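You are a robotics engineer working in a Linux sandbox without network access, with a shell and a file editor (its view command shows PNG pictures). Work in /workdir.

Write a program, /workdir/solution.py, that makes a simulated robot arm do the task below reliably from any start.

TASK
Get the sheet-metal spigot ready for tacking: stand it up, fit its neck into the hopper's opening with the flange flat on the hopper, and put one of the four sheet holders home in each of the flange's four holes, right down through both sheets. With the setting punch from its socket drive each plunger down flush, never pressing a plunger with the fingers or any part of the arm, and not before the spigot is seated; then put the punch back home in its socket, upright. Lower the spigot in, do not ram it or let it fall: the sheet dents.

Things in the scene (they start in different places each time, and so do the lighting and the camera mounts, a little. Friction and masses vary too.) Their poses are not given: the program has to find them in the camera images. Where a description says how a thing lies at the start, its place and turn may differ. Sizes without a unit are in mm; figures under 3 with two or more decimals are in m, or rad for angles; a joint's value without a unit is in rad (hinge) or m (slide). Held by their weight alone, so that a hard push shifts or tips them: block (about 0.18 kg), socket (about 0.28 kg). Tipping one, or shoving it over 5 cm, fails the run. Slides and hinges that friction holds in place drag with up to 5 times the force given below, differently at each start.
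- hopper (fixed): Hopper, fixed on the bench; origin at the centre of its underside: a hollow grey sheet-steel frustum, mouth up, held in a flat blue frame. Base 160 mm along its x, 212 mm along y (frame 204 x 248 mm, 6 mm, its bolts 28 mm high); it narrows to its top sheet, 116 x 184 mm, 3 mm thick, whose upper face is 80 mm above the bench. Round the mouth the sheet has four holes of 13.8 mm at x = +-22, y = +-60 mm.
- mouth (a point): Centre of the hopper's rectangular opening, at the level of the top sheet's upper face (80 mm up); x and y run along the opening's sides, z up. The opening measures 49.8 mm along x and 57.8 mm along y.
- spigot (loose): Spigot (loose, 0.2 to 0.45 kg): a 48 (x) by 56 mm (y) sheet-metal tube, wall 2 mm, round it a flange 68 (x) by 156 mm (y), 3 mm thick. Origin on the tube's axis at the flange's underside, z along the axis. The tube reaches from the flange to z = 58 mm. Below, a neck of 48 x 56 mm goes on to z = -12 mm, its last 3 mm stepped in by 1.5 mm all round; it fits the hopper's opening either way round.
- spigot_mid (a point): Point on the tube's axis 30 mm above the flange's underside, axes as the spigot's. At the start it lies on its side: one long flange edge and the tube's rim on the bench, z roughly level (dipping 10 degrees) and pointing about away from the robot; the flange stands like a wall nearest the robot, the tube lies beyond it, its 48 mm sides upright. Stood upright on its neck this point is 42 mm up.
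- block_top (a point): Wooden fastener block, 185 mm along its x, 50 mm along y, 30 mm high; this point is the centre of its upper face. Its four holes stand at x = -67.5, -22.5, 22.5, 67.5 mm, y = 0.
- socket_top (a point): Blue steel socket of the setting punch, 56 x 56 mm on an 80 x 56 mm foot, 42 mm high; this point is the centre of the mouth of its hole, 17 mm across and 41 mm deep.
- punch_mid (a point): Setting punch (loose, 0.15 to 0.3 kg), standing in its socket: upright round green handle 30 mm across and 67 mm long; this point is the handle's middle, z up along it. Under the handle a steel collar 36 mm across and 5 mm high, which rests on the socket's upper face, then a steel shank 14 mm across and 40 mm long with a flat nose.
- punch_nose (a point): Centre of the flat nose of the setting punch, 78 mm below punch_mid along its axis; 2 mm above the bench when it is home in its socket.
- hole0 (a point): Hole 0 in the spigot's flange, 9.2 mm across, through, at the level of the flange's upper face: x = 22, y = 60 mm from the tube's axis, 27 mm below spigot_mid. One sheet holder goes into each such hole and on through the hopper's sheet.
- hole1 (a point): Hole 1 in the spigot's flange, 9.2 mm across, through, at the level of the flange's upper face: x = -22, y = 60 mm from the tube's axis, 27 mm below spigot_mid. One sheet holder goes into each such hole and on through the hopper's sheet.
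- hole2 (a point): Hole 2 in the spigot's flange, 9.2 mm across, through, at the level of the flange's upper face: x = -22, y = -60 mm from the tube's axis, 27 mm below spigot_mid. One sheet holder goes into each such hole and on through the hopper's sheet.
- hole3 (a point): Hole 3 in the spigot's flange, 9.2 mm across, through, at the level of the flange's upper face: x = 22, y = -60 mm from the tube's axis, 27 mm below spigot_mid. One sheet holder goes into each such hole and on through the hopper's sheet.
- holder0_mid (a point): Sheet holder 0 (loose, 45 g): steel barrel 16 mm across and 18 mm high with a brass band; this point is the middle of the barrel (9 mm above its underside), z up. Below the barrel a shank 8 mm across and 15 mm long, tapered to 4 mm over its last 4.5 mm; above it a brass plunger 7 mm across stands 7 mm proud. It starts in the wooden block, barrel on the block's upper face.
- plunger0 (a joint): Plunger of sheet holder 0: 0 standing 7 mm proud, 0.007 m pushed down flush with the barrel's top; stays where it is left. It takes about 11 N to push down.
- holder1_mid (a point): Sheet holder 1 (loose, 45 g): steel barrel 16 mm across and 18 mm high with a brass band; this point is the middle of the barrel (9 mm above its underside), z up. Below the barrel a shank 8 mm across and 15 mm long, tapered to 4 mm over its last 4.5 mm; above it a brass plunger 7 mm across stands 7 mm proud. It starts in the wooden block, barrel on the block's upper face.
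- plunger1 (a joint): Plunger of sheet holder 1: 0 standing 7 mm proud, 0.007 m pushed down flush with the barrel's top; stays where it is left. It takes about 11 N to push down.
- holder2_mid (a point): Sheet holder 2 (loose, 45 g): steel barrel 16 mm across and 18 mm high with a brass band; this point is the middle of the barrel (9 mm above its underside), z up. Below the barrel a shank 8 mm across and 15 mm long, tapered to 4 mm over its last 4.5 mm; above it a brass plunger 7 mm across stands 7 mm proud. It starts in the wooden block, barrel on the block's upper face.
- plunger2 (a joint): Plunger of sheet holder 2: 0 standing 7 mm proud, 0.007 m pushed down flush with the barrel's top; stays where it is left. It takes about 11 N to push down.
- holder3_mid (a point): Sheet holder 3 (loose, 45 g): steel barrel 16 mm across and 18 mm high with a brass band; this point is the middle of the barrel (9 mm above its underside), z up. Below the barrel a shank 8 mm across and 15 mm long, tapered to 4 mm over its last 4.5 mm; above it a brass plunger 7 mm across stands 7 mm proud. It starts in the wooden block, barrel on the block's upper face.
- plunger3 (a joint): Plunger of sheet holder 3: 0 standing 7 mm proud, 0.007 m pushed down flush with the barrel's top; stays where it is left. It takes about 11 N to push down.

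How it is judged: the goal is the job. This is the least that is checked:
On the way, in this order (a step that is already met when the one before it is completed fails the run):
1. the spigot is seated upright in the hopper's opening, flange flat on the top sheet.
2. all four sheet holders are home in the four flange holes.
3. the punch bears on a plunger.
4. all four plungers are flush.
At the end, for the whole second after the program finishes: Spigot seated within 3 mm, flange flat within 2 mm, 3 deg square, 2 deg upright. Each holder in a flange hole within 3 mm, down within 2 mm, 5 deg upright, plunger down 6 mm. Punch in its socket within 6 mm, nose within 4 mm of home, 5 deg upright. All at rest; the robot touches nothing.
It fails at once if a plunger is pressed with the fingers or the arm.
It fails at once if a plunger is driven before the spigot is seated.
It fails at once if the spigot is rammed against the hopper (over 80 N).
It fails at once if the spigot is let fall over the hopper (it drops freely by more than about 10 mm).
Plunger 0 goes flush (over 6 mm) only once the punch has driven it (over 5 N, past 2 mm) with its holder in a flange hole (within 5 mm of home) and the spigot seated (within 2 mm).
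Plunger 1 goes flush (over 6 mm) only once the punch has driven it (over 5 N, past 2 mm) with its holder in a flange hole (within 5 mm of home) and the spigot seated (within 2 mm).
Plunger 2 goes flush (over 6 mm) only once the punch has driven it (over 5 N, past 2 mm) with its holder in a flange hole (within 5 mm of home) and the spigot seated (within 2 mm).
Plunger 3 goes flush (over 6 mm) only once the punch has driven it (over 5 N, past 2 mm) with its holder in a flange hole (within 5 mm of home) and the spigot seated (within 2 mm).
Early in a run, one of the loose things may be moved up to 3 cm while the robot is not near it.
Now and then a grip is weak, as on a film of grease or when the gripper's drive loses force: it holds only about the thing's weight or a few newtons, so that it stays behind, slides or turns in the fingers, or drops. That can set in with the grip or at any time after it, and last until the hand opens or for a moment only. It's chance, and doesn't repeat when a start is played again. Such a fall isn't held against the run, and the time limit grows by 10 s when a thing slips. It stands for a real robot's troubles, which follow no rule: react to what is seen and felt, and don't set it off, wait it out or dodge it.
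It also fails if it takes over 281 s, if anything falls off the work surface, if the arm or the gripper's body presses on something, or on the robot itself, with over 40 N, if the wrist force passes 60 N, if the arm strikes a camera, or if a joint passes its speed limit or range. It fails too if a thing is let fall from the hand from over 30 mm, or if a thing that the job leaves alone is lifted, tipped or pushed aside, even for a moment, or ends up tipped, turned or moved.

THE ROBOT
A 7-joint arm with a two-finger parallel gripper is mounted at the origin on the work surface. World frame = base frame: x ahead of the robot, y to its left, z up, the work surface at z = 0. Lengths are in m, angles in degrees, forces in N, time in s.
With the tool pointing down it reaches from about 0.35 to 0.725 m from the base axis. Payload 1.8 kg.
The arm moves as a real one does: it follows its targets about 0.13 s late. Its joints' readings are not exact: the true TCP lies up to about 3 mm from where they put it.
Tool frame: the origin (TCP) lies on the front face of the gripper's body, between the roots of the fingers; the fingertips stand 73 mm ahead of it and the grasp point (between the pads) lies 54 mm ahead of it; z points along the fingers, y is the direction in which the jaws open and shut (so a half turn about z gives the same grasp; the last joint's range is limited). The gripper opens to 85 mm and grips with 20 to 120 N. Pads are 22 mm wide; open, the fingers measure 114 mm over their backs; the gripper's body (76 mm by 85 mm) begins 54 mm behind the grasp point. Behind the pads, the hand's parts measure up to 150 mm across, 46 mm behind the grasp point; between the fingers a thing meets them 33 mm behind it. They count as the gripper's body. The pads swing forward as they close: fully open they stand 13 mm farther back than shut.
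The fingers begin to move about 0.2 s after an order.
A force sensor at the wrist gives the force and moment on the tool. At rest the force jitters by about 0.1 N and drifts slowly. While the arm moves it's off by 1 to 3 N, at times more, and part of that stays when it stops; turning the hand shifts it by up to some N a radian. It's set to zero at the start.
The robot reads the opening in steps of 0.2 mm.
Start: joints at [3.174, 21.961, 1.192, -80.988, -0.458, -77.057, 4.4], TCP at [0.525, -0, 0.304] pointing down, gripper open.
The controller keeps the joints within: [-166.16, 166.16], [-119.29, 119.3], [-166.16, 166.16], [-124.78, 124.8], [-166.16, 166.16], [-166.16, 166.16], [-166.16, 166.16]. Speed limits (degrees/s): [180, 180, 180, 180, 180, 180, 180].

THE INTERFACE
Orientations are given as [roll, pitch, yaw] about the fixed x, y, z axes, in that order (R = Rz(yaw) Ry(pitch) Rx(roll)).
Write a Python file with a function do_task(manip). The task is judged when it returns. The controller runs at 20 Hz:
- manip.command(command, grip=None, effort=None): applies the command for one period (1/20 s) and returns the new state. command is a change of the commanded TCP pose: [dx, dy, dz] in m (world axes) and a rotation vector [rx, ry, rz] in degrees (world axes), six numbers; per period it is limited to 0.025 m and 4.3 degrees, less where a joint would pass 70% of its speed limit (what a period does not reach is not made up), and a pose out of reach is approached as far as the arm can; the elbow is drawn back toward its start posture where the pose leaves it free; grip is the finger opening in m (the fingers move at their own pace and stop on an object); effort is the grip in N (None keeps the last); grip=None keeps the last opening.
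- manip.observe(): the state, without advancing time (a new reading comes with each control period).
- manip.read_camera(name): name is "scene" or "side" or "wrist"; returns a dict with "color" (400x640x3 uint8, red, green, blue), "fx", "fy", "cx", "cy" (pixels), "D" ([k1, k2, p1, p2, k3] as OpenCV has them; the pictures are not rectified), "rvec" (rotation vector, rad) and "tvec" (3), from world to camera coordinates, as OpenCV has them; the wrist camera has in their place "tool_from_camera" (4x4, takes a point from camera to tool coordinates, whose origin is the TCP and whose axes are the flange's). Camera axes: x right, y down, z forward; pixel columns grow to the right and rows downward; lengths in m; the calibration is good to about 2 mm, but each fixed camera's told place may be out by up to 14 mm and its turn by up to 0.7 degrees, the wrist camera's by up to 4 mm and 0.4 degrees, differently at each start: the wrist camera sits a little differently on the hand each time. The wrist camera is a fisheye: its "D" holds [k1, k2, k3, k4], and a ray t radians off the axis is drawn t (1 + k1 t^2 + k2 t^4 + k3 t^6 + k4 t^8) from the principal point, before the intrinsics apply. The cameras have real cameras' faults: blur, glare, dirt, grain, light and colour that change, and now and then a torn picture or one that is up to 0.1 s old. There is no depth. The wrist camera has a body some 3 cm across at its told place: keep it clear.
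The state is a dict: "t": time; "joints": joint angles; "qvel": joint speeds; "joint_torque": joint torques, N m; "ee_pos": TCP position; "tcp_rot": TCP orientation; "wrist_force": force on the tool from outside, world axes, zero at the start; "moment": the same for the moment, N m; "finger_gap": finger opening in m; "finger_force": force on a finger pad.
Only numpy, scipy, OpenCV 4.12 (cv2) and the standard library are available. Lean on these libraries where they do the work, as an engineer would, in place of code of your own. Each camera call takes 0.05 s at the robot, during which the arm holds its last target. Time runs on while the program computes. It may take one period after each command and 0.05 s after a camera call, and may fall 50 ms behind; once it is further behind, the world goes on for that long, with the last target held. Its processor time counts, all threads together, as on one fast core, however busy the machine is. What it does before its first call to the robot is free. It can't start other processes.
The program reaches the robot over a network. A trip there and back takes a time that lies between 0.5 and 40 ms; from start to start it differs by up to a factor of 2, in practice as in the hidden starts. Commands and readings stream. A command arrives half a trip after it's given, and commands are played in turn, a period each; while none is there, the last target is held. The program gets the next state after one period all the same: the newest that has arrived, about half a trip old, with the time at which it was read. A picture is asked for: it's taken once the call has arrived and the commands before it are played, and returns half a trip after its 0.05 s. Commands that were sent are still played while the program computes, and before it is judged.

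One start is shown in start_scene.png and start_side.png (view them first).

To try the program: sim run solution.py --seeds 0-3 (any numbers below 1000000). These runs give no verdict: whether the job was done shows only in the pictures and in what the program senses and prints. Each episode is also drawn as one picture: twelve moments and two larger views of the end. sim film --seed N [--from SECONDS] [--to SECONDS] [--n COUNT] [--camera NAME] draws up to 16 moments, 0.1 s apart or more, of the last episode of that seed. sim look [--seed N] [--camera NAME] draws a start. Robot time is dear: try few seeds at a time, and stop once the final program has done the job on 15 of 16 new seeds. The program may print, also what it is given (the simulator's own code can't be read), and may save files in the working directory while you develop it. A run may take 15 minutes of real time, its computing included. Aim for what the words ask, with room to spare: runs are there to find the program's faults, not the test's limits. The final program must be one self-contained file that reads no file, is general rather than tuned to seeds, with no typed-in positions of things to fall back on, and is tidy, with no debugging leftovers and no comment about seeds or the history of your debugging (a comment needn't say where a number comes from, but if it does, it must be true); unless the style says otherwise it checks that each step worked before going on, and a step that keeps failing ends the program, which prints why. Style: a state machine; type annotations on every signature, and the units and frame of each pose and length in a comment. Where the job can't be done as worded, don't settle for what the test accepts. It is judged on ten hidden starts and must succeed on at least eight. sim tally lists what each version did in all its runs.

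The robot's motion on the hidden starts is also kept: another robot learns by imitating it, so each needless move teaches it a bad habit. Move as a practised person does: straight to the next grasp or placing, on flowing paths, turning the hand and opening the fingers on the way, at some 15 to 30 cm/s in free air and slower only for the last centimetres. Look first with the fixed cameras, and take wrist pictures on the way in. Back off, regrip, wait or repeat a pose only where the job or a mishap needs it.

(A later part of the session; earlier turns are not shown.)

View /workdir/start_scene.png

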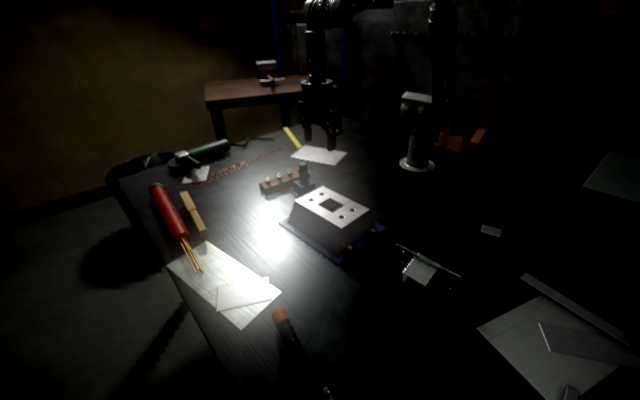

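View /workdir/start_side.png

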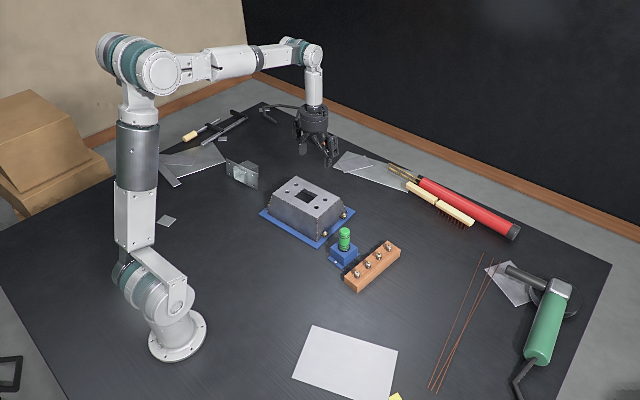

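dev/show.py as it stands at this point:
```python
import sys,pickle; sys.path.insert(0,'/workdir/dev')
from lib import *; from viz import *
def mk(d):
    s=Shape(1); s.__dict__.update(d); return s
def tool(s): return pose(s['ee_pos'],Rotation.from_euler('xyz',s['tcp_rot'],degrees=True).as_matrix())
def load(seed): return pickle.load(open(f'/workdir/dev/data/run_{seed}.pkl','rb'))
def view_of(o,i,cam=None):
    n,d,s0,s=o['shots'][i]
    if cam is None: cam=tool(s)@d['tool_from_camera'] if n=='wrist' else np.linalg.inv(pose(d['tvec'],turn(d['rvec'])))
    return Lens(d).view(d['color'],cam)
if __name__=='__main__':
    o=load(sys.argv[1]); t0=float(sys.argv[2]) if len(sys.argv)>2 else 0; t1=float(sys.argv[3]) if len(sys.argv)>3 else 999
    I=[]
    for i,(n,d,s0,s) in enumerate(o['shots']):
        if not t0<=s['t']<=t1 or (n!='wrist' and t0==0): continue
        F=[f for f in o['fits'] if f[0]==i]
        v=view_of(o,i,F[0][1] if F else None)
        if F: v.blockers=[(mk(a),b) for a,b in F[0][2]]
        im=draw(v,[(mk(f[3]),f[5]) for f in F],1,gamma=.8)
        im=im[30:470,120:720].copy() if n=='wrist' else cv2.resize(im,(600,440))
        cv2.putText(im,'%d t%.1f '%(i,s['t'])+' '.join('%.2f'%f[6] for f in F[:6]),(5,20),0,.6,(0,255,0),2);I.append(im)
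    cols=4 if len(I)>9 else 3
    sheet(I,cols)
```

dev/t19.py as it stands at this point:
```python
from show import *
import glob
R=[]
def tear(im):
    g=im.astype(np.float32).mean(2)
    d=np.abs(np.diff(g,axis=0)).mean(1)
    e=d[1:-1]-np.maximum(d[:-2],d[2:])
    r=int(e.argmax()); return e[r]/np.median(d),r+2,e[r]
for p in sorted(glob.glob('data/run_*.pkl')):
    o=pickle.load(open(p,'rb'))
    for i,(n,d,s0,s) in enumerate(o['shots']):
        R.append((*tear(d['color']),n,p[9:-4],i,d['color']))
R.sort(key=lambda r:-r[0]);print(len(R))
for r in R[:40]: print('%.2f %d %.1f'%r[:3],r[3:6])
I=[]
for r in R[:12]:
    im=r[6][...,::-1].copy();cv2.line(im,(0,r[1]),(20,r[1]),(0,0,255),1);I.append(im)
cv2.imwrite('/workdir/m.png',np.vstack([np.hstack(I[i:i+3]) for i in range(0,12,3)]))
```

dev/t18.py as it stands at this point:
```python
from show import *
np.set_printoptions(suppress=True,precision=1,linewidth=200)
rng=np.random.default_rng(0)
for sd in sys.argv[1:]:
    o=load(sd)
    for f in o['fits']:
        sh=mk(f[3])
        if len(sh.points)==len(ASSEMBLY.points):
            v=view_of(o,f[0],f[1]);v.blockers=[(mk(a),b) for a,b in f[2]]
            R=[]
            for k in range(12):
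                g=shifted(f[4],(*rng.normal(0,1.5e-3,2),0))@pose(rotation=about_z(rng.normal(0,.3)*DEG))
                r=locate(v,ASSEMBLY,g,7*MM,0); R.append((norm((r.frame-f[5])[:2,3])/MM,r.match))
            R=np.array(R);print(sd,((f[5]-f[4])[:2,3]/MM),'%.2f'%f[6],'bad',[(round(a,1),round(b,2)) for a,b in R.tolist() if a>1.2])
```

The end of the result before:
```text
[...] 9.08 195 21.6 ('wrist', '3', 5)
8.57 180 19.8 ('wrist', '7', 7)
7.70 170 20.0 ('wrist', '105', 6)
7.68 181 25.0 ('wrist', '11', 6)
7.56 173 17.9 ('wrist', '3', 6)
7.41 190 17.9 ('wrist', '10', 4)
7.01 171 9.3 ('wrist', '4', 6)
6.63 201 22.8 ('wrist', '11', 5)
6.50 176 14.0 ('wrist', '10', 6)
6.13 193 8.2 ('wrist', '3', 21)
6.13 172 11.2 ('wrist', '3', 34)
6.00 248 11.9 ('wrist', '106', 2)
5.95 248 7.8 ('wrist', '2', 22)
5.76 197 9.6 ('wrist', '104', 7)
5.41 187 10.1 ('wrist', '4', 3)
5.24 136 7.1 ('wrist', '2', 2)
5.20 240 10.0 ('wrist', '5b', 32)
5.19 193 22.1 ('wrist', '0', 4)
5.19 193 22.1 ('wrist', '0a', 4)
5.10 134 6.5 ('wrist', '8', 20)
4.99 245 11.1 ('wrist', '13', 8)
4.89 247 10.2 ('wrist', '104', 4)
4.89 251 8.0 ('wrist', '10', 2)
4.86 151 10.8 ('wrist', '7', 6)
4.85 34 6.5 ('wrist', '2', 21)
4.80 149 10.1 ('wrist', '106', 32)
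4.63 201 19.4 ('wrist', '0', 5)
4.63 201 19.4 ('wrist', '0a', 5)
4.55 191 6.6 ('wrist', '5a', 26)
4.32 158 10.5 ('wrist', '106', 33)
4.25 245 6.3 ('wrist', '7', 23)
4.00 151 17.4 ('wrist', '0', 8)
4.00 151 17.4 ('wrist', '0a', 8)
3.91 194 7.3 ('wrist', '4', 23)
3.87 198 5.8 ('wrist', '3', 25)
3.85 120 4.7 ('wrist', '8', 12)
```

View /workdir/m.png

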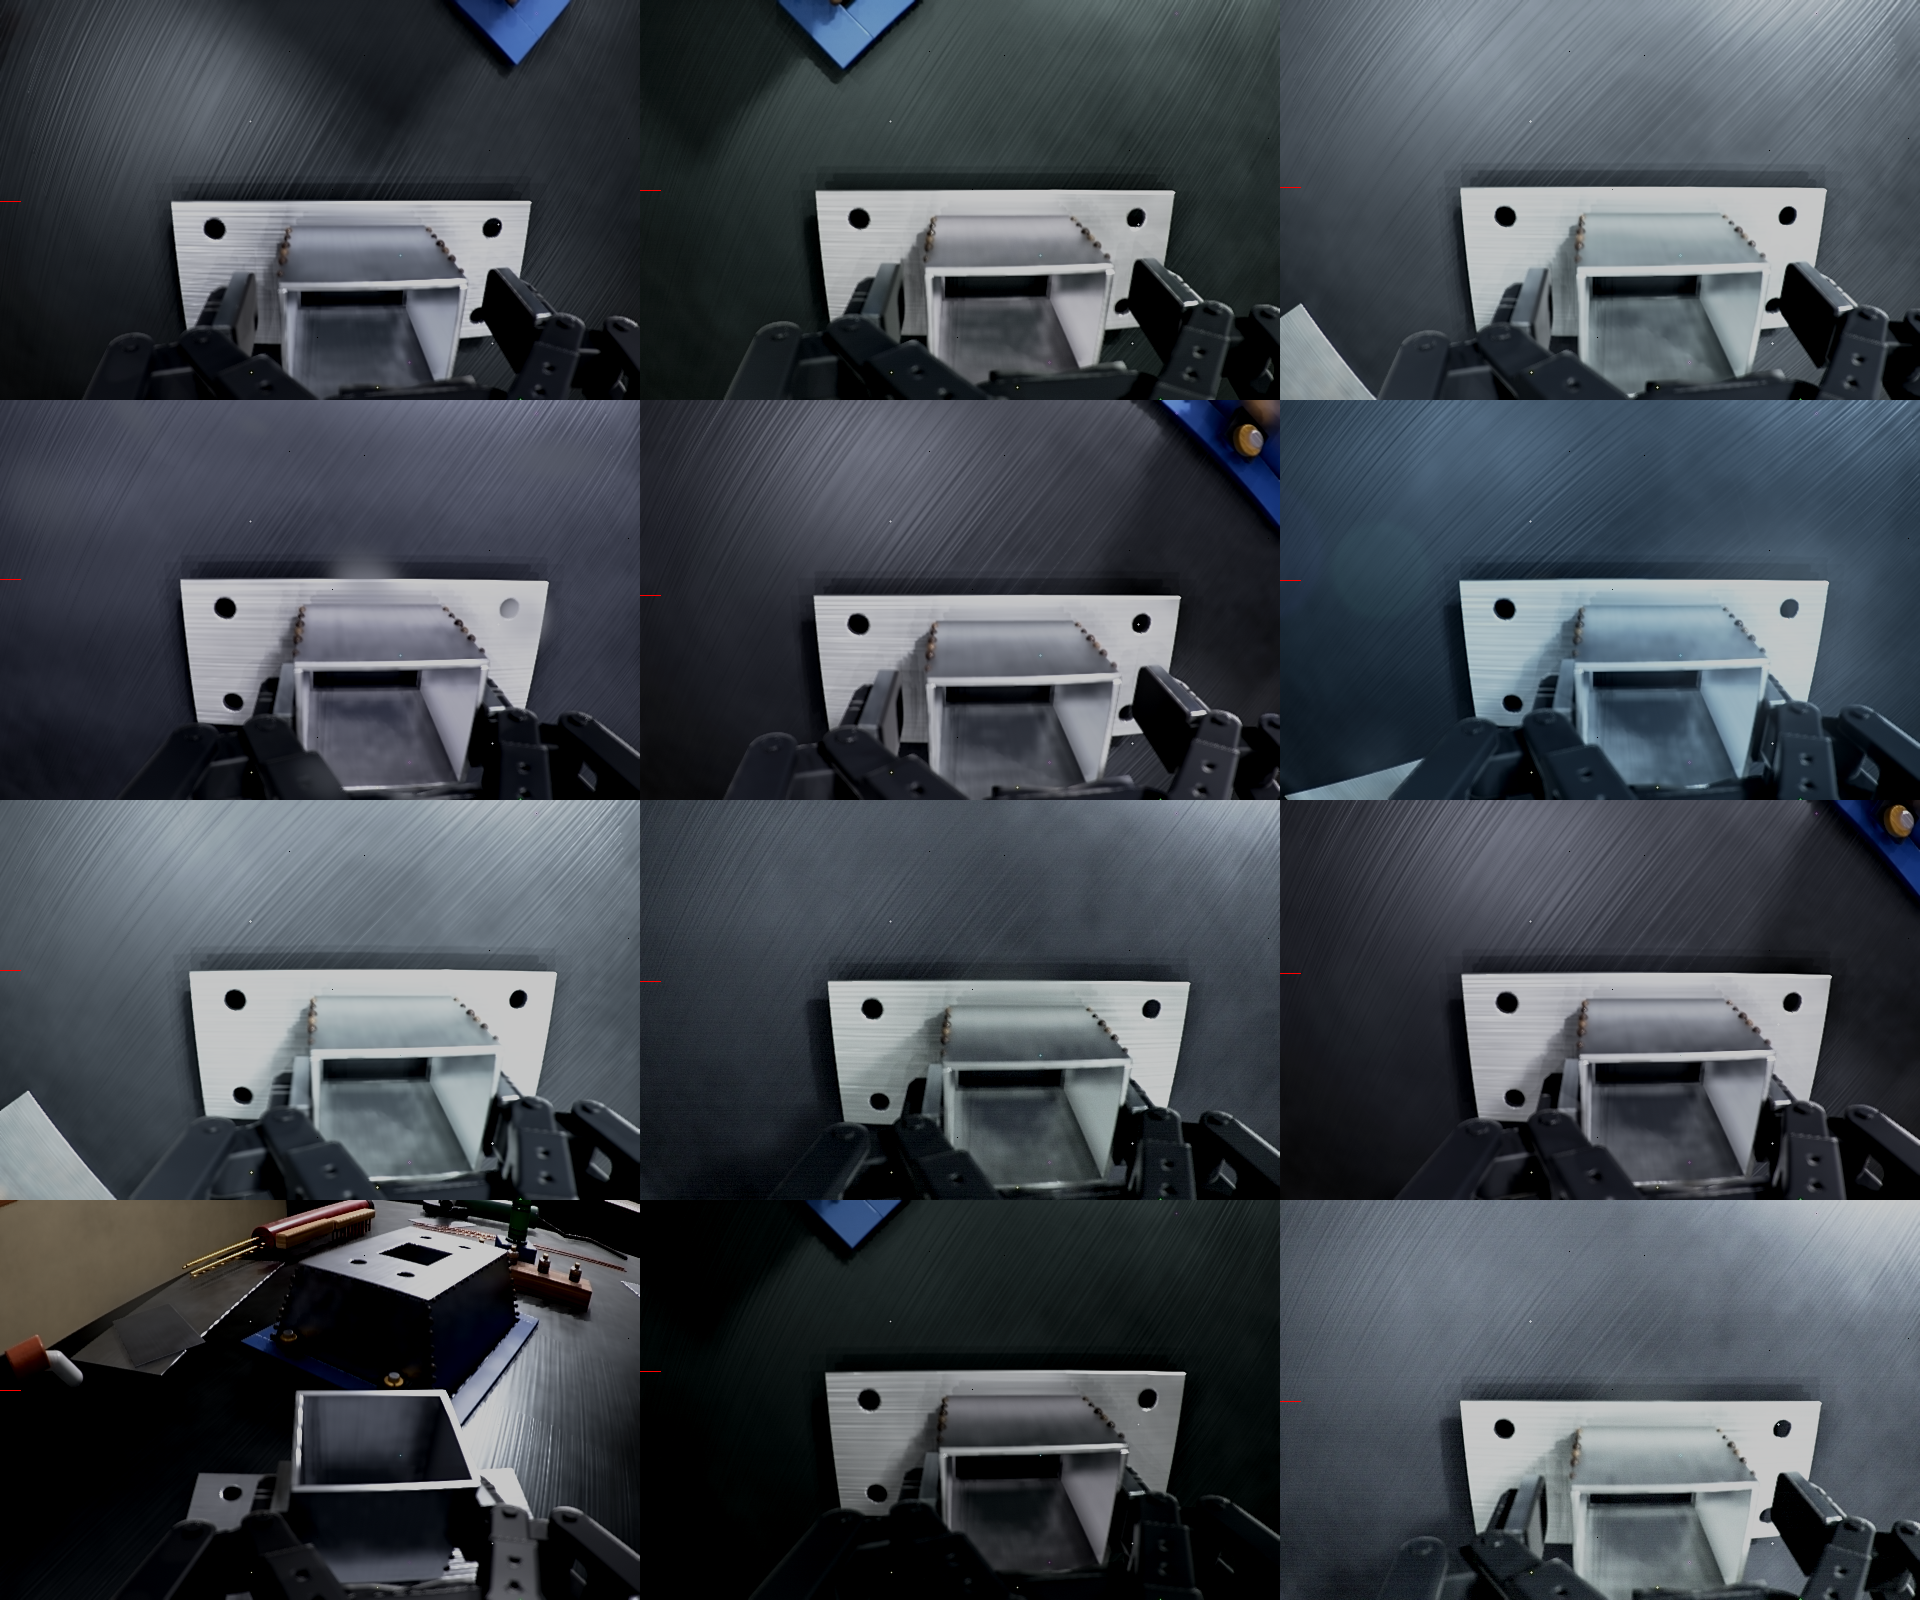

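```bash
cd /workdir/dev; cat > t19.py <<'P'
from show import *
import glob
R=[]
def tear(im):
    g=cv2.cvtColor(im,cv2.COLOR_RGB2GRAY).astype(np.float32)
    dx=cv2.GaussianBlur(g[:,2:]-g[:,:-2],(5,1),0); dx=np.sign(dx)*np.sqrt(np.abs(dx))
    dx/=np.linalg.norm(dx,axis=1,keepdims=True)+1e-6
    c=(dx[1:]*dx[:-1]).sum(1)
    e=np.minimum(c[:-4],c[4:])-c[2:-2]
    r=int(e.argmax())+2
    X=np.fft.irfft(np.fft.rfft(dx[r])*np.fft.rfft(dx[r+1]).conj(),dx.shape[1])
    return e.max(),r,(X.argmax()+319)%638-319,X.max(),c[r]
for p in sorted(glob.glob('data/run_*.pkl')):
    o=pickle.load(open(p,'rb'))
    for i,(n,d,s0,s) in enumerate(o['shots']):
        R.append((tear(d['color']),n,p[9:-4],i,d['color']))
R.sort(key=lambda r:-r[0][0]);print(len(R))
for r in R[:25]: print('%.2f row %d shift %d %.2f %.2f'%r[0],r[1:4])
I=[]
for r in R[:9]:
    im=r[4][...,::-1].copy();cv2.line(im,(0,r[0][1]),(20,r[0][1]),(0,0,255),1);I.append(im)
cv2.imwrite('/workdir/m.png',np.vstack([np.hstack(I[i:i+3]) for i in range(0,9,3)]))
P
python3 t19.py
```

View /workdir/m.png

```text
705
1.05 row 396 shift -4 0.74 -0.23 ('wrist', '3', 9)
0.94 row 369 shift 0 0.00 0.00 ('wrist', '5a', 26)
0.87 row 389 shift 0 0.00 0.00 ('wrist', '3', 8)
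0.84 row 370 shift 301 0.93 0.00 ('wrist', '5a', 21)
0.72 row 369 shift 265 0.44 0.07 ('wrist', '5a', 31)
0.66 row 373 shift 0 0.00 0.00 ('wrist', '5a', 7)
0.59 row 247 shift 1 0.40 0.22 ('wrist', '0', 26)
0.59 row 247 shift 1 0.40 0.22 ('wrist', '0a', 26)
0.58 row 172 shift -2 0.52 0.40 ('wrist', '106', 13)
0.54 row 395 shift -6 0.53 -0.09 ('wrist', '8', 34)
0.52 row 370 shift 300 0.34 0.14 ('wrist', '5a', 32)
0.43 row 189 shift 1 0.26 0.25 ('wrist', '4', 5)
0.43 row 46 shift -30 0.21 0.19 ('side', '106', 0)
0.42 row 394 shift 11 0.43 0.14 ('wrist', '8', 15)
0.41 row 75 shift 1 0.61 0.49 ('wrist', '106', 9)
0.40 row 388 shift -167 0.42 0.31 ('wrist', '8', 18)
0.39 row 194 shift 0 0.42 0.42 ('wrist', '3', 5)
0.39 row 93 shift -2 0.81 0.42 ('wrist', '5b', 28)
0.39 row 253 shift 21 0.40 0.14 ('wrist', '7', 1)
0.38 row 37 shift -8 0.37 0.13 ('side', '0', 14)
0.38 row 37 shift -8 0.37 0.13 ('side', '0a', 14)
0.36 row 382 shift -1 0.45 0.42 ('wrist', '5', 11)
0.36 row 385 shift 0 0.49 0.49 ('wrist', '10', 8)
0.36 row 244 shift 0 0.44 0.44 ('wrist', '13', 8)
0.35 row 391 shift 124 0.48 0.22 ('wrist', '8', 16)
```

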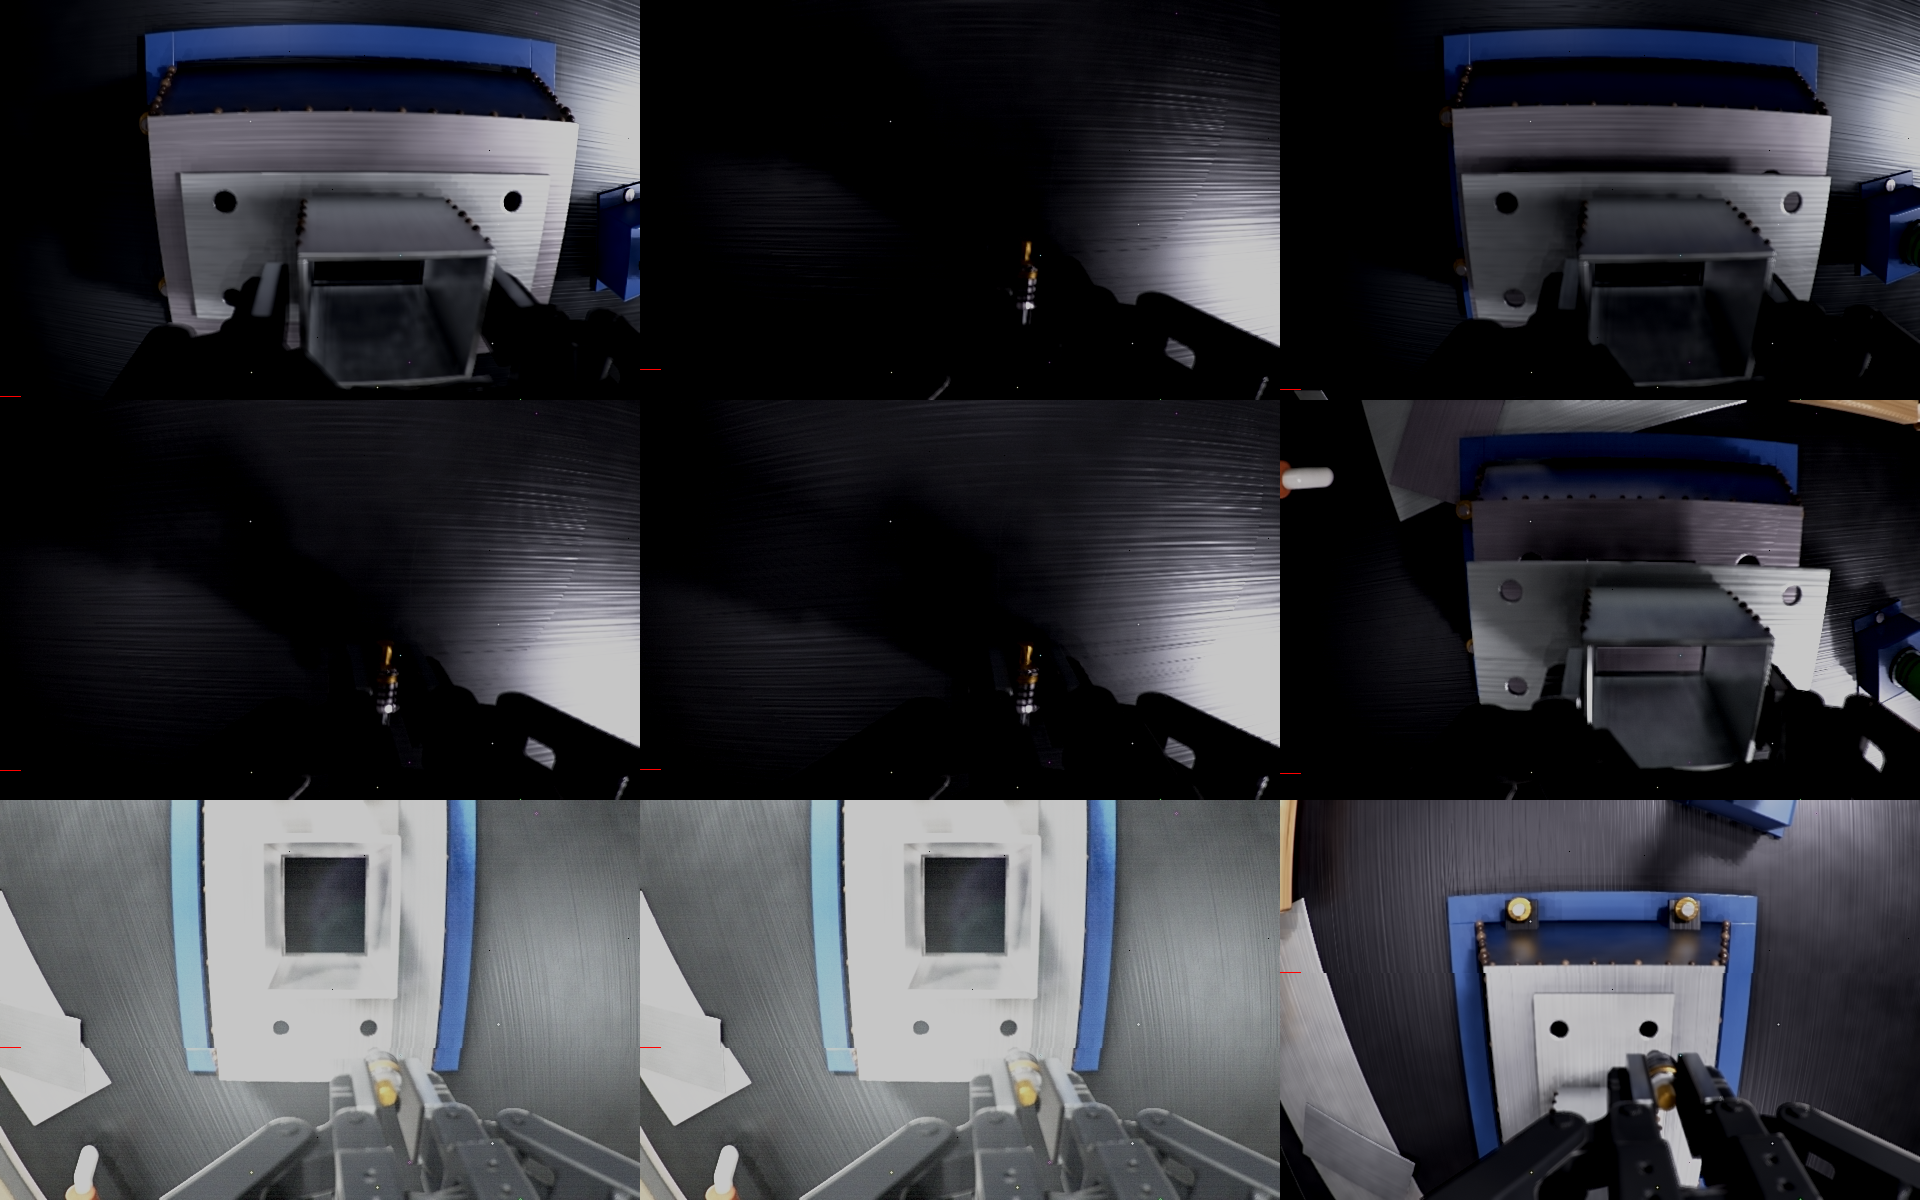

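```bash
cd /workdir; python3 - <<'P'
import cv2,numpy as np
a=cv2.imread('dev/fail113.png');b=cv2.imread('pics/part_3_113.png')
def c(im,k): 
    t=im[225*(k//4):225*(k//4+1),300*(k%4):300*(k%4+1)]; return cv2.resize(t[50:190,80:240],None,fx=4,fy=4,interpolation=cv2.INTER_CUBIC)
cv2.imwrite('m.png',np.vstack([np.hstack([c(a,3),c(b,0),c(b,2)])]))
P
cd dev; cat > t18.py <<'P'
from show import *
np.set_printoptions(suppress=True,precision=1,linewidth=200)
for sd in sys.argv[1:]:
    o=load(sd)
    for f in o['fits']:
        sh=mk(f[3])
        if len(sh.points)==len(ASSEMBLY.points):
            v=view_of(o,f[0],f[1]);v.blockers=[(mk(a),b) for a,b in f[2]]
            for y in (0,4,7):
                print(y,' '.join('%d:%s%.2f'%(x,((r:=locate(v,ASSEMBLY,shifted(f[5],(x*MM,y*MM,0)),7*MM,0)).frame-f[5])[:2,3]/MM,r.match) for x in (4,6,8,10,12,15)))
P
python3 t18.py 113
```

View /workdir/m.png

```text
0 4:[0.  0.1]0.75 6:[0.  0.1]0.75 8:[0.  0.1]0.75 10:[0.  0.1]0.75 12:[0.  0.1]0.75 15:[0.  0.1]0.75
4 4:[0.  0.1]0.75 6:[0.  0.1]0.75 8:[0.  0.1]0.75 10:[0.  0.1]0.75 12:[0.  0.1]0.75 15:[0.  0.1]0.75
7 4:[0.  0.1]0.75 6:[0.  0.1]0.75 8:[0.  0.1]0.75 10:[3.8 0.4]0.51 12:[0.  0.1]0.75 15:[16.3  1.2]0.47
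```

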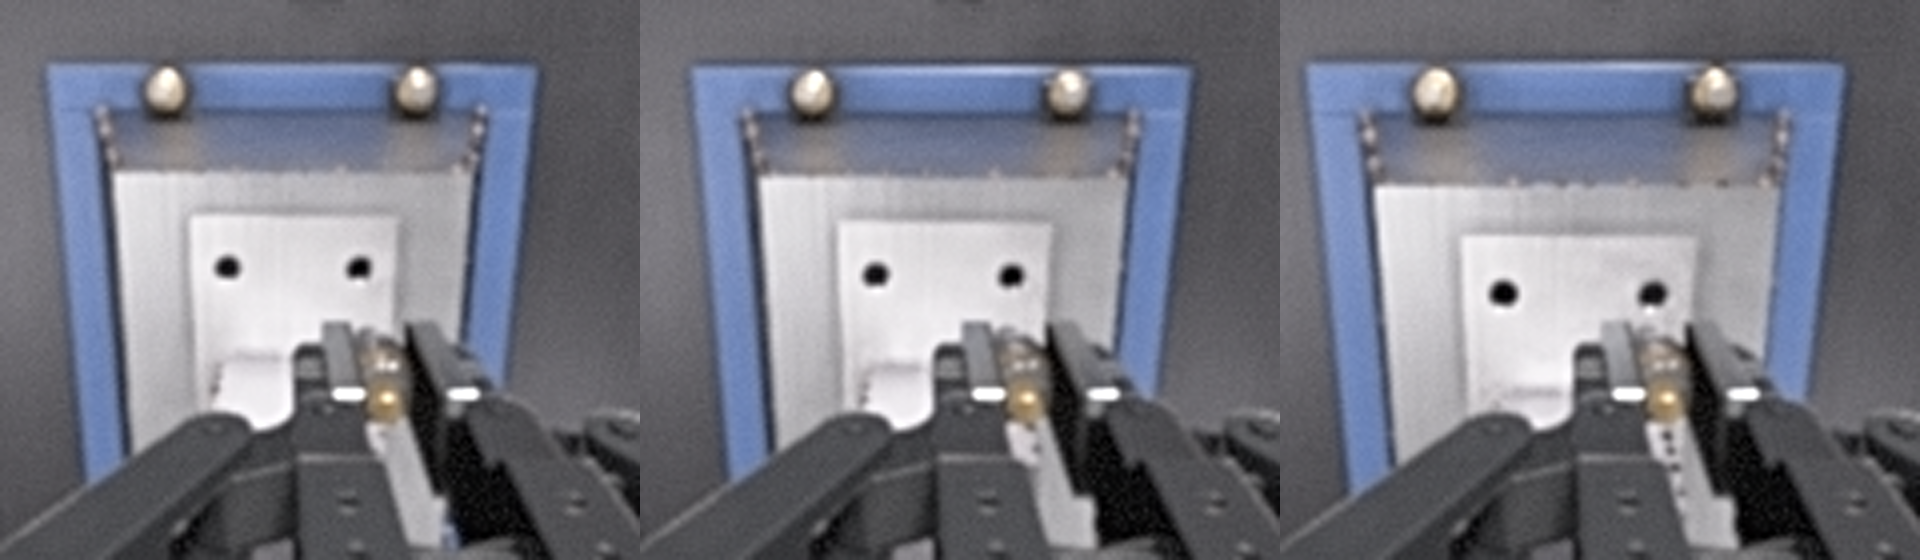

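```bash
cd /workdir/dev; cat > t20.py <<'P'
from show import *
np.set_printoptions(suppress=True,precision=1,linewidth=200)
o=load('106')
for i,(n,d,s0,s) in enumerate(o['shots']):
    if n=='wrist': print(i,'%.1f'%s['t'],((s['ee_pos']-s0['ee_pos'])/max(s['t']-s0['t'],.01)/MM),end=' | ')
print()
o=load('113')
for f in o['fits']:
    sh=mk(f[3])
    if len(sh.points)==len(ASSEMBLY.points):
      for dz in (0,-3,-5,-7,-9):
        v=view_of(o,f[0],shifted(f[1],dz*MM*UP));v.blockers=[(mk(a),shifted(b,dz*MM*UP)) for a,b in f[2]]
        for fr in (ON_BENCH,freedom_of((10,10,3),(.1,.1,8))):
            print(dz,' '.join('%s%.2f'%(((r:=locate(v,ASSEMBLY,shifted(f[4],(x*MM,0,0)),7*MM,0,fr)).frame-f[5])[:3,3]/MM,r.match) for x in (-4,-2,0,2)))
P
python3 t20.py
```

```text
1 0.1 [ 0.  -0.2  0.1] | 2 3.2 [-15.8   8.6 -70.5] | 3 4.8 [-0.   0.6 -0. ] | 4 7.6 [ 25.   -1.9 -41.7] | 5 10.2 [-0.7  9.6 -4.7] | 6 10.9 [-4.3  1.4  0. ] | 7 13.8 [ -2.1 -25.6 -75.6] | 8 14.6 [ -0.3 -19.4  -0.5] | 9 17.0 [-3.4 -6.2 -4. ] | 11 20.4 [ -0.8   1.2 -70.1] | 12 21.7 [-0.2 -0.6  0.4] | 13 24.2 [ -3.5   1.8 -73.1] | 14 26.1 [ -6.1 -23.2   7.5] | 15 28.5 [ -1.8   4.  -70.7] | 16 29.8 [-0.1 -0.1  0.1] | 17 32.2 [ -5.6  -8.4 -71.6] | 18 34.1 [  0.2 -23.8   8.2] | 19 36.6 [ -3.1   1.7 -70.5] | 20 37.9 [-0.1  0.1  0.2] | 21 40.7 [ -2.   -5.4 -71.3] | 22 45.4 [-0.2 -1.8  0.1] | 23 50.6 [ 15.8 -19.2  10.5] | 24 53.4 [ -4.6   1.2 -73.3] | 25 54.7 [0.4 0.6 0.2] | 26 57.6 [ -2.2  -6.1 -70.9] | 27 59.5 [  5.  -23.   10.5] | 28 62.0 [ -0.4   0.5 -71.5] | 29 63.5 [ 0.4 -0.  -0.1] | 30 65.9 [-10.6   8.1 -79.9] | 31 67.1 [-0.   0.3  0.7] | 32 68.4 [ -2.3   0.6 -43.5] | 33 69.6 [ 0.2 -0.1  0.3] | 34 71.4 [ -2.3  -1.6 -77.5] | 35 72.6 [ 1.1 -0.2  0.4] | 36 73.9 [ 18.8   1.2 -67.8] | 37 75.2 [-0.6  0.5  0.7] | 38 77.5 [ -1.3  -2.6 -69.7] | 39 83.2 [-13.  -26.7   3.3] | 40 83.2 [-2.6 12.7 -1.7] | 41 83.3 [ -5.9 -11.7   3.2] | 42 83.9 [ 2.9 -0.1 11.9] | 
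0 [-0.  0.  0.]0.73 [-0. -0.  0.]0.73 [0. 0. 0.]0.73 [-0.  0.  0.]0.73
0 [ 0.1  0.3 -1.3]0.76 [ 0.1  0.3 -1.3]0.76 [ 0.1  0.3 -1.3]0.76 [ 0.1  0.3 -1.3]0.76
-3 [-0.6 -0.5  0. ]0.63 [-0.6 -0.5  0. ]0.63 [-0.6 -0.5  0. ]0.63 [-0.6 -0.5  0. ]0.63
-3 [ 0.1  0.3 -4.2]0.77 [ 0.1  0.3 -4.2]0.77 [ 0.1  0.3 -4.2]0.77 [ 0.1  0.3 -4.2]0.77
-5 [-0.8 -0.8  0. ]0.54 [-0.8 -0.8  0. ]0.54 [-0.8 -0.8  0. ]0.55 [-0.8 -0.8  0. ]0.54
-5 [ 0.1  0.3 -6.1]0.77 [ 0.2  0.3 -6.2]0.77 [ 0.1  0.3 -6.1]0.77 [ 0.1  0.3 -6.2]0.77
-7 [ 1.7 -1.1  0.1]0.52 [ 1.7 -1.1  0.1]0.52 [ 1.7 -1.1  0.1]0.52 [ 1.7 -1.1  0.1]0.52
-7 [ 0.1  0.3 -8.3]0.76 [ 0.1  0.3 -8.3]0.76 [ 0.1  0.3 -8.3]0.76 [ 0.1  0.3 -8.3]0.76
-9 [ 1.3 -1.6  0. ]0.44 [ 1.3 -1.7  0. ]0.44 [ 1.3 -1.6  0. ]0.44 [ 1.3 -1.6  0. ]0.44
-9 [  0.1   0.3 -10.3]0.76 [  0.    0.3 -10.2]0.76 [  0.    0.3 -10.3]0.76 [  0.1   0.3 -10.3]0.76
```

```bash
cd /workdir/dev; cat > t21.py <<'P'
from show import *
np.set_printoptions(suppress=True,precision=1,linewidth=200)
import collections
names={len(s.points):n for n,s in dict(assembly=ASSEMBLY,hopper=HOPPER,socket=SOCKET,socketp=SOCKET_WITH_PUNCH,b4=block_shape([0,1,2,3]),b3=block_shape([1,2,3]),b2=block_shape([2,3]),b1=block_shape([3])).items()}
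R=collections.defaultdict(list)
for sd in '1 2 3 4 9 106 113 105 104 5'.split():
    o=load(sd)
    for f in o['fits']:
        sh=mk(f[3]);n=names.get(len(sh.points));nm,d,s0,s=o['shots'][f[0]]
        if not n or nm!='wrist' or (s0['ee_pos']-s['ee_pos'])[2]<1e-3: continue
        row=[]
        for dz,fr in ((0,ON_BENCH),(0,freedom_of((10,10,3),(.1,.1,8))),(-7,ON_BENCH),(-7,freedom_of((10,10,3),(.1,.1,8)))):
            v=view_of(o,f[0],shifted(f[1],dz*MM*UP));v.blockers=[(mk(a),shifted(b,dz*MM*UP)) for a,b in f[2]]
            r=locate(v,sh,f[4],7*MM if n=='assembly' else 30*MM,0 if n=='assembly' else 6*DEG,fr); row.append('%s %.2f'%((r.frame-f[5])[:3,3]/MM,r.match))
        R[n].append(sd+' '+' | '.join(row))
for n in R: print(n);print('\n'.join(R[n]))
P
python3 t21.py
```

```text
hopper
1 [0. 0. 0.] 0.92 | [-0.  -0.  -0.1] 0.92 | [-0.8  3.7 -0.1] 0.58 | [ 0.   0.1 -6.5] 0.91
2 [0. 0. 0.] 0.83 | [-0.1 -0.  -1. ] 0.86 | [0.1 2.8 0.1] 0.48 | [-0.1 -0.  -7.9] 0.86
3 [0. 0. 0.] 0.86 | [-0.  -0.  -0.5] 0.87 | [-1.1  6.5  0.1] 0.45 | [ 0.1  2.  -3.6] 0.56
3 [0. 0. 0.] 0.81 | [-0.   0.1 -0.8] 0.85 | [ 0.5  0.8 -0. ] 0.52 | [-0.1  2.1 -4.6] 0.71
4 [0. 0. 0.] 0.80 | [-0.1 -0.1 -1.6] 0.86 | [0.  3.7 0.4] 0.53 | [-0.1 -0.1 -8.5] 0.87
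4 [ 0.  0. -0.] 0.88 | [ 0.   0.1 -0.5] 0.89 | [0.4 0.2 0.4] 0.54 | [ 0.6  2.2 -3.8] 0.75
106 [0. 0. 0.] 0.85 | [-0.1 -0.1 -1. ] 0.88 | [-0.2  3.9  0.1] 0.55 | [-0.1 -0.1 -8. ] 0.88
113 [0. 0. 0.] 0.88 | [-0.1 -0.  -1. ] 0.90 | [ 0.4  2.3 -0. ] 0.42 | [-0.1 -0.  -7.9] 0.90
113 [0. 0. 0.] 0.91 | [ 0.  -0.   0.2] 0.91 | [-18.1  -0.6  -0.3] 0.60 | [ 0.2 -1.2 -3.7] 0.79
105 [0. 0. 0.] 0.70 | [ 0.1 -0.1 -1. ] 0.71 | [ 0.4  0.2 -0.1] 0.54 | [ 0.1  1.5 -4.1] 0.72
104 [0. 0. 0.] 0.82 | [-0.1 -0.  -0.8] 0.84 | [-17.    7.9   0.2] 0.68 | [-0.1 -0.  -7.8] 0.85
104 [ 0.8  3.3 -0.3] 0.59 | [ 0.2  1.7 -4.9] 0.80 | [-17.7   4.5  -0. ] 0.59 | [-18.2   2.6  -3.3] 0.68
5 [0. 0. 0.] 0.76 | [-0.1 -0.2 -1.1] 0.78 | [ 0.5  2.7 -0.1] 0.48 | [ 1.2  8.  -5.1] 0.58
5 [ 0.   0.1 -0. ] 0.81 | [ 0.   0.1 -0.6] 0.84 | [-18.1  -0.3   0.1] 0.56 | [ 0.9  6.3 -6.7] 0.66
b4
1 [0. 0. 0.] 0.59 | [ 0.1  0.1 -0.6] 0.60 | [ 2.6 -1.5  0.3] 0.38 | [ 0.   0.1 -7.5] 0.60
2 [0. 0. 0.] 0.58 | [ 0.2  0.1 -0.7] 0.59 | [-0.5 -2.4 -0.1] 0.35 | [ 0.2  0.1 -7.7] 0.58
3 [0. 0. 0.] 0.64 | [-0.  -0.1  0.2] 0.64 | [-0.3 -1.9 -0.8] 0.40 | [-0.  -0.1 -6.8] 0.64
4 [0. 0. 0.] 0.63 | [ 0.1  0.1 -0.4] 0.64 | [ 1.  -2.2 -0.1] 0.35 | [ 0.1  0.1 -7.4] 0.63
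106 [-0.  0. -0.] 0.65 | [ 0.   0.1 -0.3] 0.66 | [ 1.7 -1.8 -0.2] 0.37 | [ 0.   0.  -7.1] 0.65
113 [0. 0. 0.] 0.57 | [ 0.1  0.2 -0.7] 0.58 | [ 0.4 -1.4  0.2] 0.33 | [ 0.1  0.2 -7.7] 0.58
assembly
1 [0. 0. 0.] 0.71 | [-0.   0.3 -1.1] 0.72 | [-9.2 -4.6  0.1] 0.42 | [ 0.   0.2 -8. ] 0.72
1 [0. 0. 0.] 0.69 | [-0.2  0.1 -0.7] 0.69 | [ 0.8 -1.7 -0.1] 0.47 | [-0.1  0.1 -7.6] 0.69
1 [0. 0. 0.] 0.68 | [-0.   0.1 -0.5] 0.68 | [ 1.5 -2.5 -0.2] 0.49 | [-0.   0.1 -7.5] 0.68
1 [0. 0. 0.] 0.53 | [-0.2 -0.  -1.1] 0.57 | [ 1.  -2.7  0.5] 0.57 | [ 0.7 -2.3 -0.1] 0.57
2 [0. 0. 0.] 0.74 | [ 0.1  0.2 -0.8] 0.75 | [-0.4 -1.2  0. ] 0.52 | [ 0.1  0.1 -7.5] 0.76
2 [0. 0. 0.] 0.67 | [-0.   0.  -0.2] 0.67 | [-0.  -1.3 -0.2] 0.51 | [-0.   0.  -7.1] 0.67
2 [0. 0. 0.] 0.55 | [-0.   0.3 -1.2] 0.57 | [-0.9 -2.4 -0.1] 0.42 | [-0.   0.3 -8.2] 0.57
2 [0. 0. 0.] 0.51 | [ 0.2  0.1 -1.6] 0.52 | [ 0.  -2.9 -0.3] 0.47 | [ 0. -0. -7.] 0.51
3 [0. 0. 0.] 0.78 | [ 0.   0.  -0.1] 0.78 | [ 0.4 -1.2  0. ] 0.49 | [ 0.   0.  -7.1] 0.78
3 [0. 0. 0.] 0.63 | [ 0.  -0.   0.1] 0.63 | [ 0.5 -1.2 -0.2] 0.57 | [-0.4 -0.8 -2.4] 0.58
3 [0. 0. 0.] 0.58 | [-0.5  0.8 -2.7] 0.68 | [-0.3 -3.3  0.6] 0.42 | [-0.5  0.7 -9.7] 0.67
3 [0. 0. 0.] 0.58 | [-0.2  0.3 -0.8] 0.61 | [ 1.  -2.5  0.4] 0.47 | [-0.2  0.3 -7.8] 0.62
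4 [0. 0. 0.] 0.71 | [ 0.1  0.2 -1. ] 0.73 | [ 0.3 -1.3  0.3] 0.49 | [ 0.1  0.2 -8. ] 0.73
4 [0. 0. 0.] 0.53 | [ 0.5  1.4 -8.6] 0.62 | [ 7.1 -3.6 -0. ] 0.43 | [ 0.5 -0.3 -5.8] 0.52
4 [0. 0. 0.] 0.59 | [ 0.   0.6 -1.9] 0.66 | [ 1.1 -3.   0.6] 0.49 | [ 0.   0.6 -8.9] 0.66
4 [0. 0. 0.] 0.57 | [-0.5  0.3 -1.7] 0.66 | [-0.  -2.8  1.4] 0.48 | [-0.4  0.3 -8.6] 0.66
106 [0. 0. 0.] 0.64 | [ 0.9  0.6 -3.9] 0.79 | [ 1.  -1.8  0. ] 0.38 | [  0.9   0.6 -10.9] 0.79
106 [0. 0. 0.] 0.60 | [ 0.2 -0.3  1.3] 0.62 | [ 0.1 -1.3 -0.1] 0.48 | [ 0.2 -0.3 -5.4] 0.61
106 [0. 0. 0.] 0.59 | [-0.   0.3 -1.2] 0.63 | [ 0.4 -2.8  0.5] 0.33 | [ 0.   0.3 -8. ] 0.64
106 [0. 0. 0.] 0.51 | [-0.2  0.7 -2.7] 0.56 | [ 0.8 -2.3 -0.1] 0.45 | [-0.2  0.7 -9.5] 0.56
113 [0. 0. 0.] 0.73 | [ 0.1  0.3 -1.3] 0.76 | [ 1.7 -1.1  0.1] 0.52 | [ 0.1  0.3 -8.3] 0.76
b3
1 [0. 0. 0.] 0.58 | [ 0.   0.1 -0.7] 0.58 | [ 2.5 -1.6  0.1] 0.38 | [ 0.   0.1 -7.5] 0.58
2 [-0. -0. -0.] 0.60 | [ 0.1  0.1 -0.5] 0.60 | [-2.3 -0.2 -0.2] 0.35 | [ 0.   0.1 -7.3] 0.60
3 [0. 0. 0.] 0.68 | [-0.  0. -0.] 0.68 | [-0.6 -2.2 -0.4] 0.42 | [-0. -0. -7.] 0.68
4 [-0.  0. -0.] 0.64 | [ 0.   0.1 -0.4] 0.64 | [-3.3 -0.8 -0.1] 0.37 | [ 0.   0.1 -7.4] 0.64
106 [0. 0. 0.] 0.67 | [ 0.   0.1 -0.4] 0.67 | [-1.1 -1.2 -0.2] 0.39 | [ 0.   0.1 -7.4] 0.67
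b2
1 [ 0.  0. -0.] 0.60 | [-0.1  0.2 -0.6] 0.60 | [ 4.5 -1.9  0. ] 0.38 | [-0.   0.2 -7.6] 0.60
2 [0. 0. 0.] 0.62 | [-0.   0.1 -0.3] 0.62 | [-1.4 -0.7 -0.2] 0.41 | [-0.   0.1 -7.2] 0.62
3 [0. 0. 0.] 0.70 | [-0.   0.1 -0.2] 0.71 | [-0.7 -2.5 -0.3] 0.43 | [-0.   0.  -7.2] 0.71
4 [0. 0. 0.] 0.67 | [-0.   0.1 -0.4] 0.67 | [ 3.7 -3.6 -0.2] 0.37 | [-0.   0.1 -7.4] 0.67
106 [0. 0. 0.] 0.70 | [-0.1  0.2 -0.5] 0.71 | [-1.  -1.1  0. ] 0.43 | [-0.1  0.2 -7.5] 0.71
b1
1 [0. 0. 0.] 0.52 | [-0.3  0.2 -0.8] 0.52 | [ 6.3 -2.3  0.1] 0.40 | [-0.1  0.1 -7.3] 0.52
2 [0. 0. 0.] 0.61 | [-0.1  0.2 -0.7] 0.60 | [ 3.2 -4.2 -0. ] 0.42 | [-0.1  0.1 -7.5] 0.60
3 [0. 0. 0.] 0.69 | [-0.1  0.  -0.3] 0.69 | [ 5.6  0.  -0.5] 0.43 | [-0.1  0.  -7.2] 0.69
4 [0. 0. 0.] 0.68 | [-0.1  0.2 -0.5] 0.68 | [-0.4 -1.8 -0. ] 0.40 | [-0.1  0.2 -7.4] 0.68
106 [0. 0. 0.] 0.71 | [-0.3  0.3 -0.9] 0.73 | [ 0.2 -1.5  0.3] 0.45 | [-0.3  0.3 -8. ] 0.73
socketp
1 [ 0.  0. -0.] 0.46 | [-0.2  0.2 -1.3] 0.46 | [ 0.5 -0.9 -0.1] 0.42 | [-0.  -0.1 -6.5] 0.46
1 [0. 0. 0.] 0.44 | [-0.3  0.5 -2.5] 0.43 | [ 0.2 -0.8 -0. ] 0.40 | [-0.   0.1 -7.5] 0.43
2 [0. 0. 0.] 0.64 | [-0.   0.  -0.1] 0.63 | [-0.  -1.5 -0.2] 0.49 | [-0.  -0.1 -6.6] 0.63
3 [0. 0. 0.] 0.61 | [-0.   0.  -0.1] 0.61 | [ 0.5 -1.3 -0.2] 0.47 | [ 0.1 -0.2 -5.9] 0.60
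4 [0. 0. 0.] 0.62 | [ 0.   0.2 -0.8] 0.62 | [-0.1 -1.2 -0.1] 0.46 | [ 0.   0.1 -7.3] 0.62
9 [-0.  0.  0.] 0.58 | [-0.2  0.3 -1.4] 0.59 | [ 0.1 -1.1 -0.1] 0.44 | [-0.1  0.2 -8.1] 0.59
106 [0. 0. 0.] 0.54 | [ 0.  -0.   0.2] 0.54 | [ 0.7 -1.3 -0.2] 0.48 | [ 0.1 -0.3 -5.8] 0.54
socket
1 [0. 0. 0.] 0.64 | [-0.1  0.1 -0.4] 0.64 | [ 0.8 -1.3 -0.2] 0.51 | [ 0.1 -0.2 -6. ] 0.65
1 [-0.  0. -0.] 0.66 | [-0.1  0.2 -0.9] 0.65 | [ 0.7 -1.2 -0.1] 0.51 | [ 0.  -0.1 -6.8] 0.66
2 [0. 0. 0.] 0.67 | [-0.   0.1 -0.6] 0.67 | [ 0.4 -1.5 -0.1] 0.57 | [ 0.  -0.2 -5.9] 0.67
3 [0. 0. 0.] 0.66 | [ 0.  -0.1  0.2] 0.66 | [ 0.7 -1.4 -0.1] 0.57 | [ 0.2 -0.4 -5.1] 0.66
4 [ 0.  0. -0.] 0.66 | [ 0.   0.2 -1.1] 0.66 | [-0.2 -1.5 -0.1] 0.53 | [ 0.  -0.1 -6.5] 0.66
9 [0. 0. 0.] 0.74 | [ 0.  -0.2 -0.3] 0.74 | [-0.6  3.3 -0. ] 0.65 | [-0.3  1.6 -3.7] 0.70
106 [0. 0. 0.] 0.70 | [-0.1  0.3 -1.5] 0.71 | [ 1.3 -1.6 -0. ] 0.57 | [-0.1  0.2 -7.8] 0.70
```

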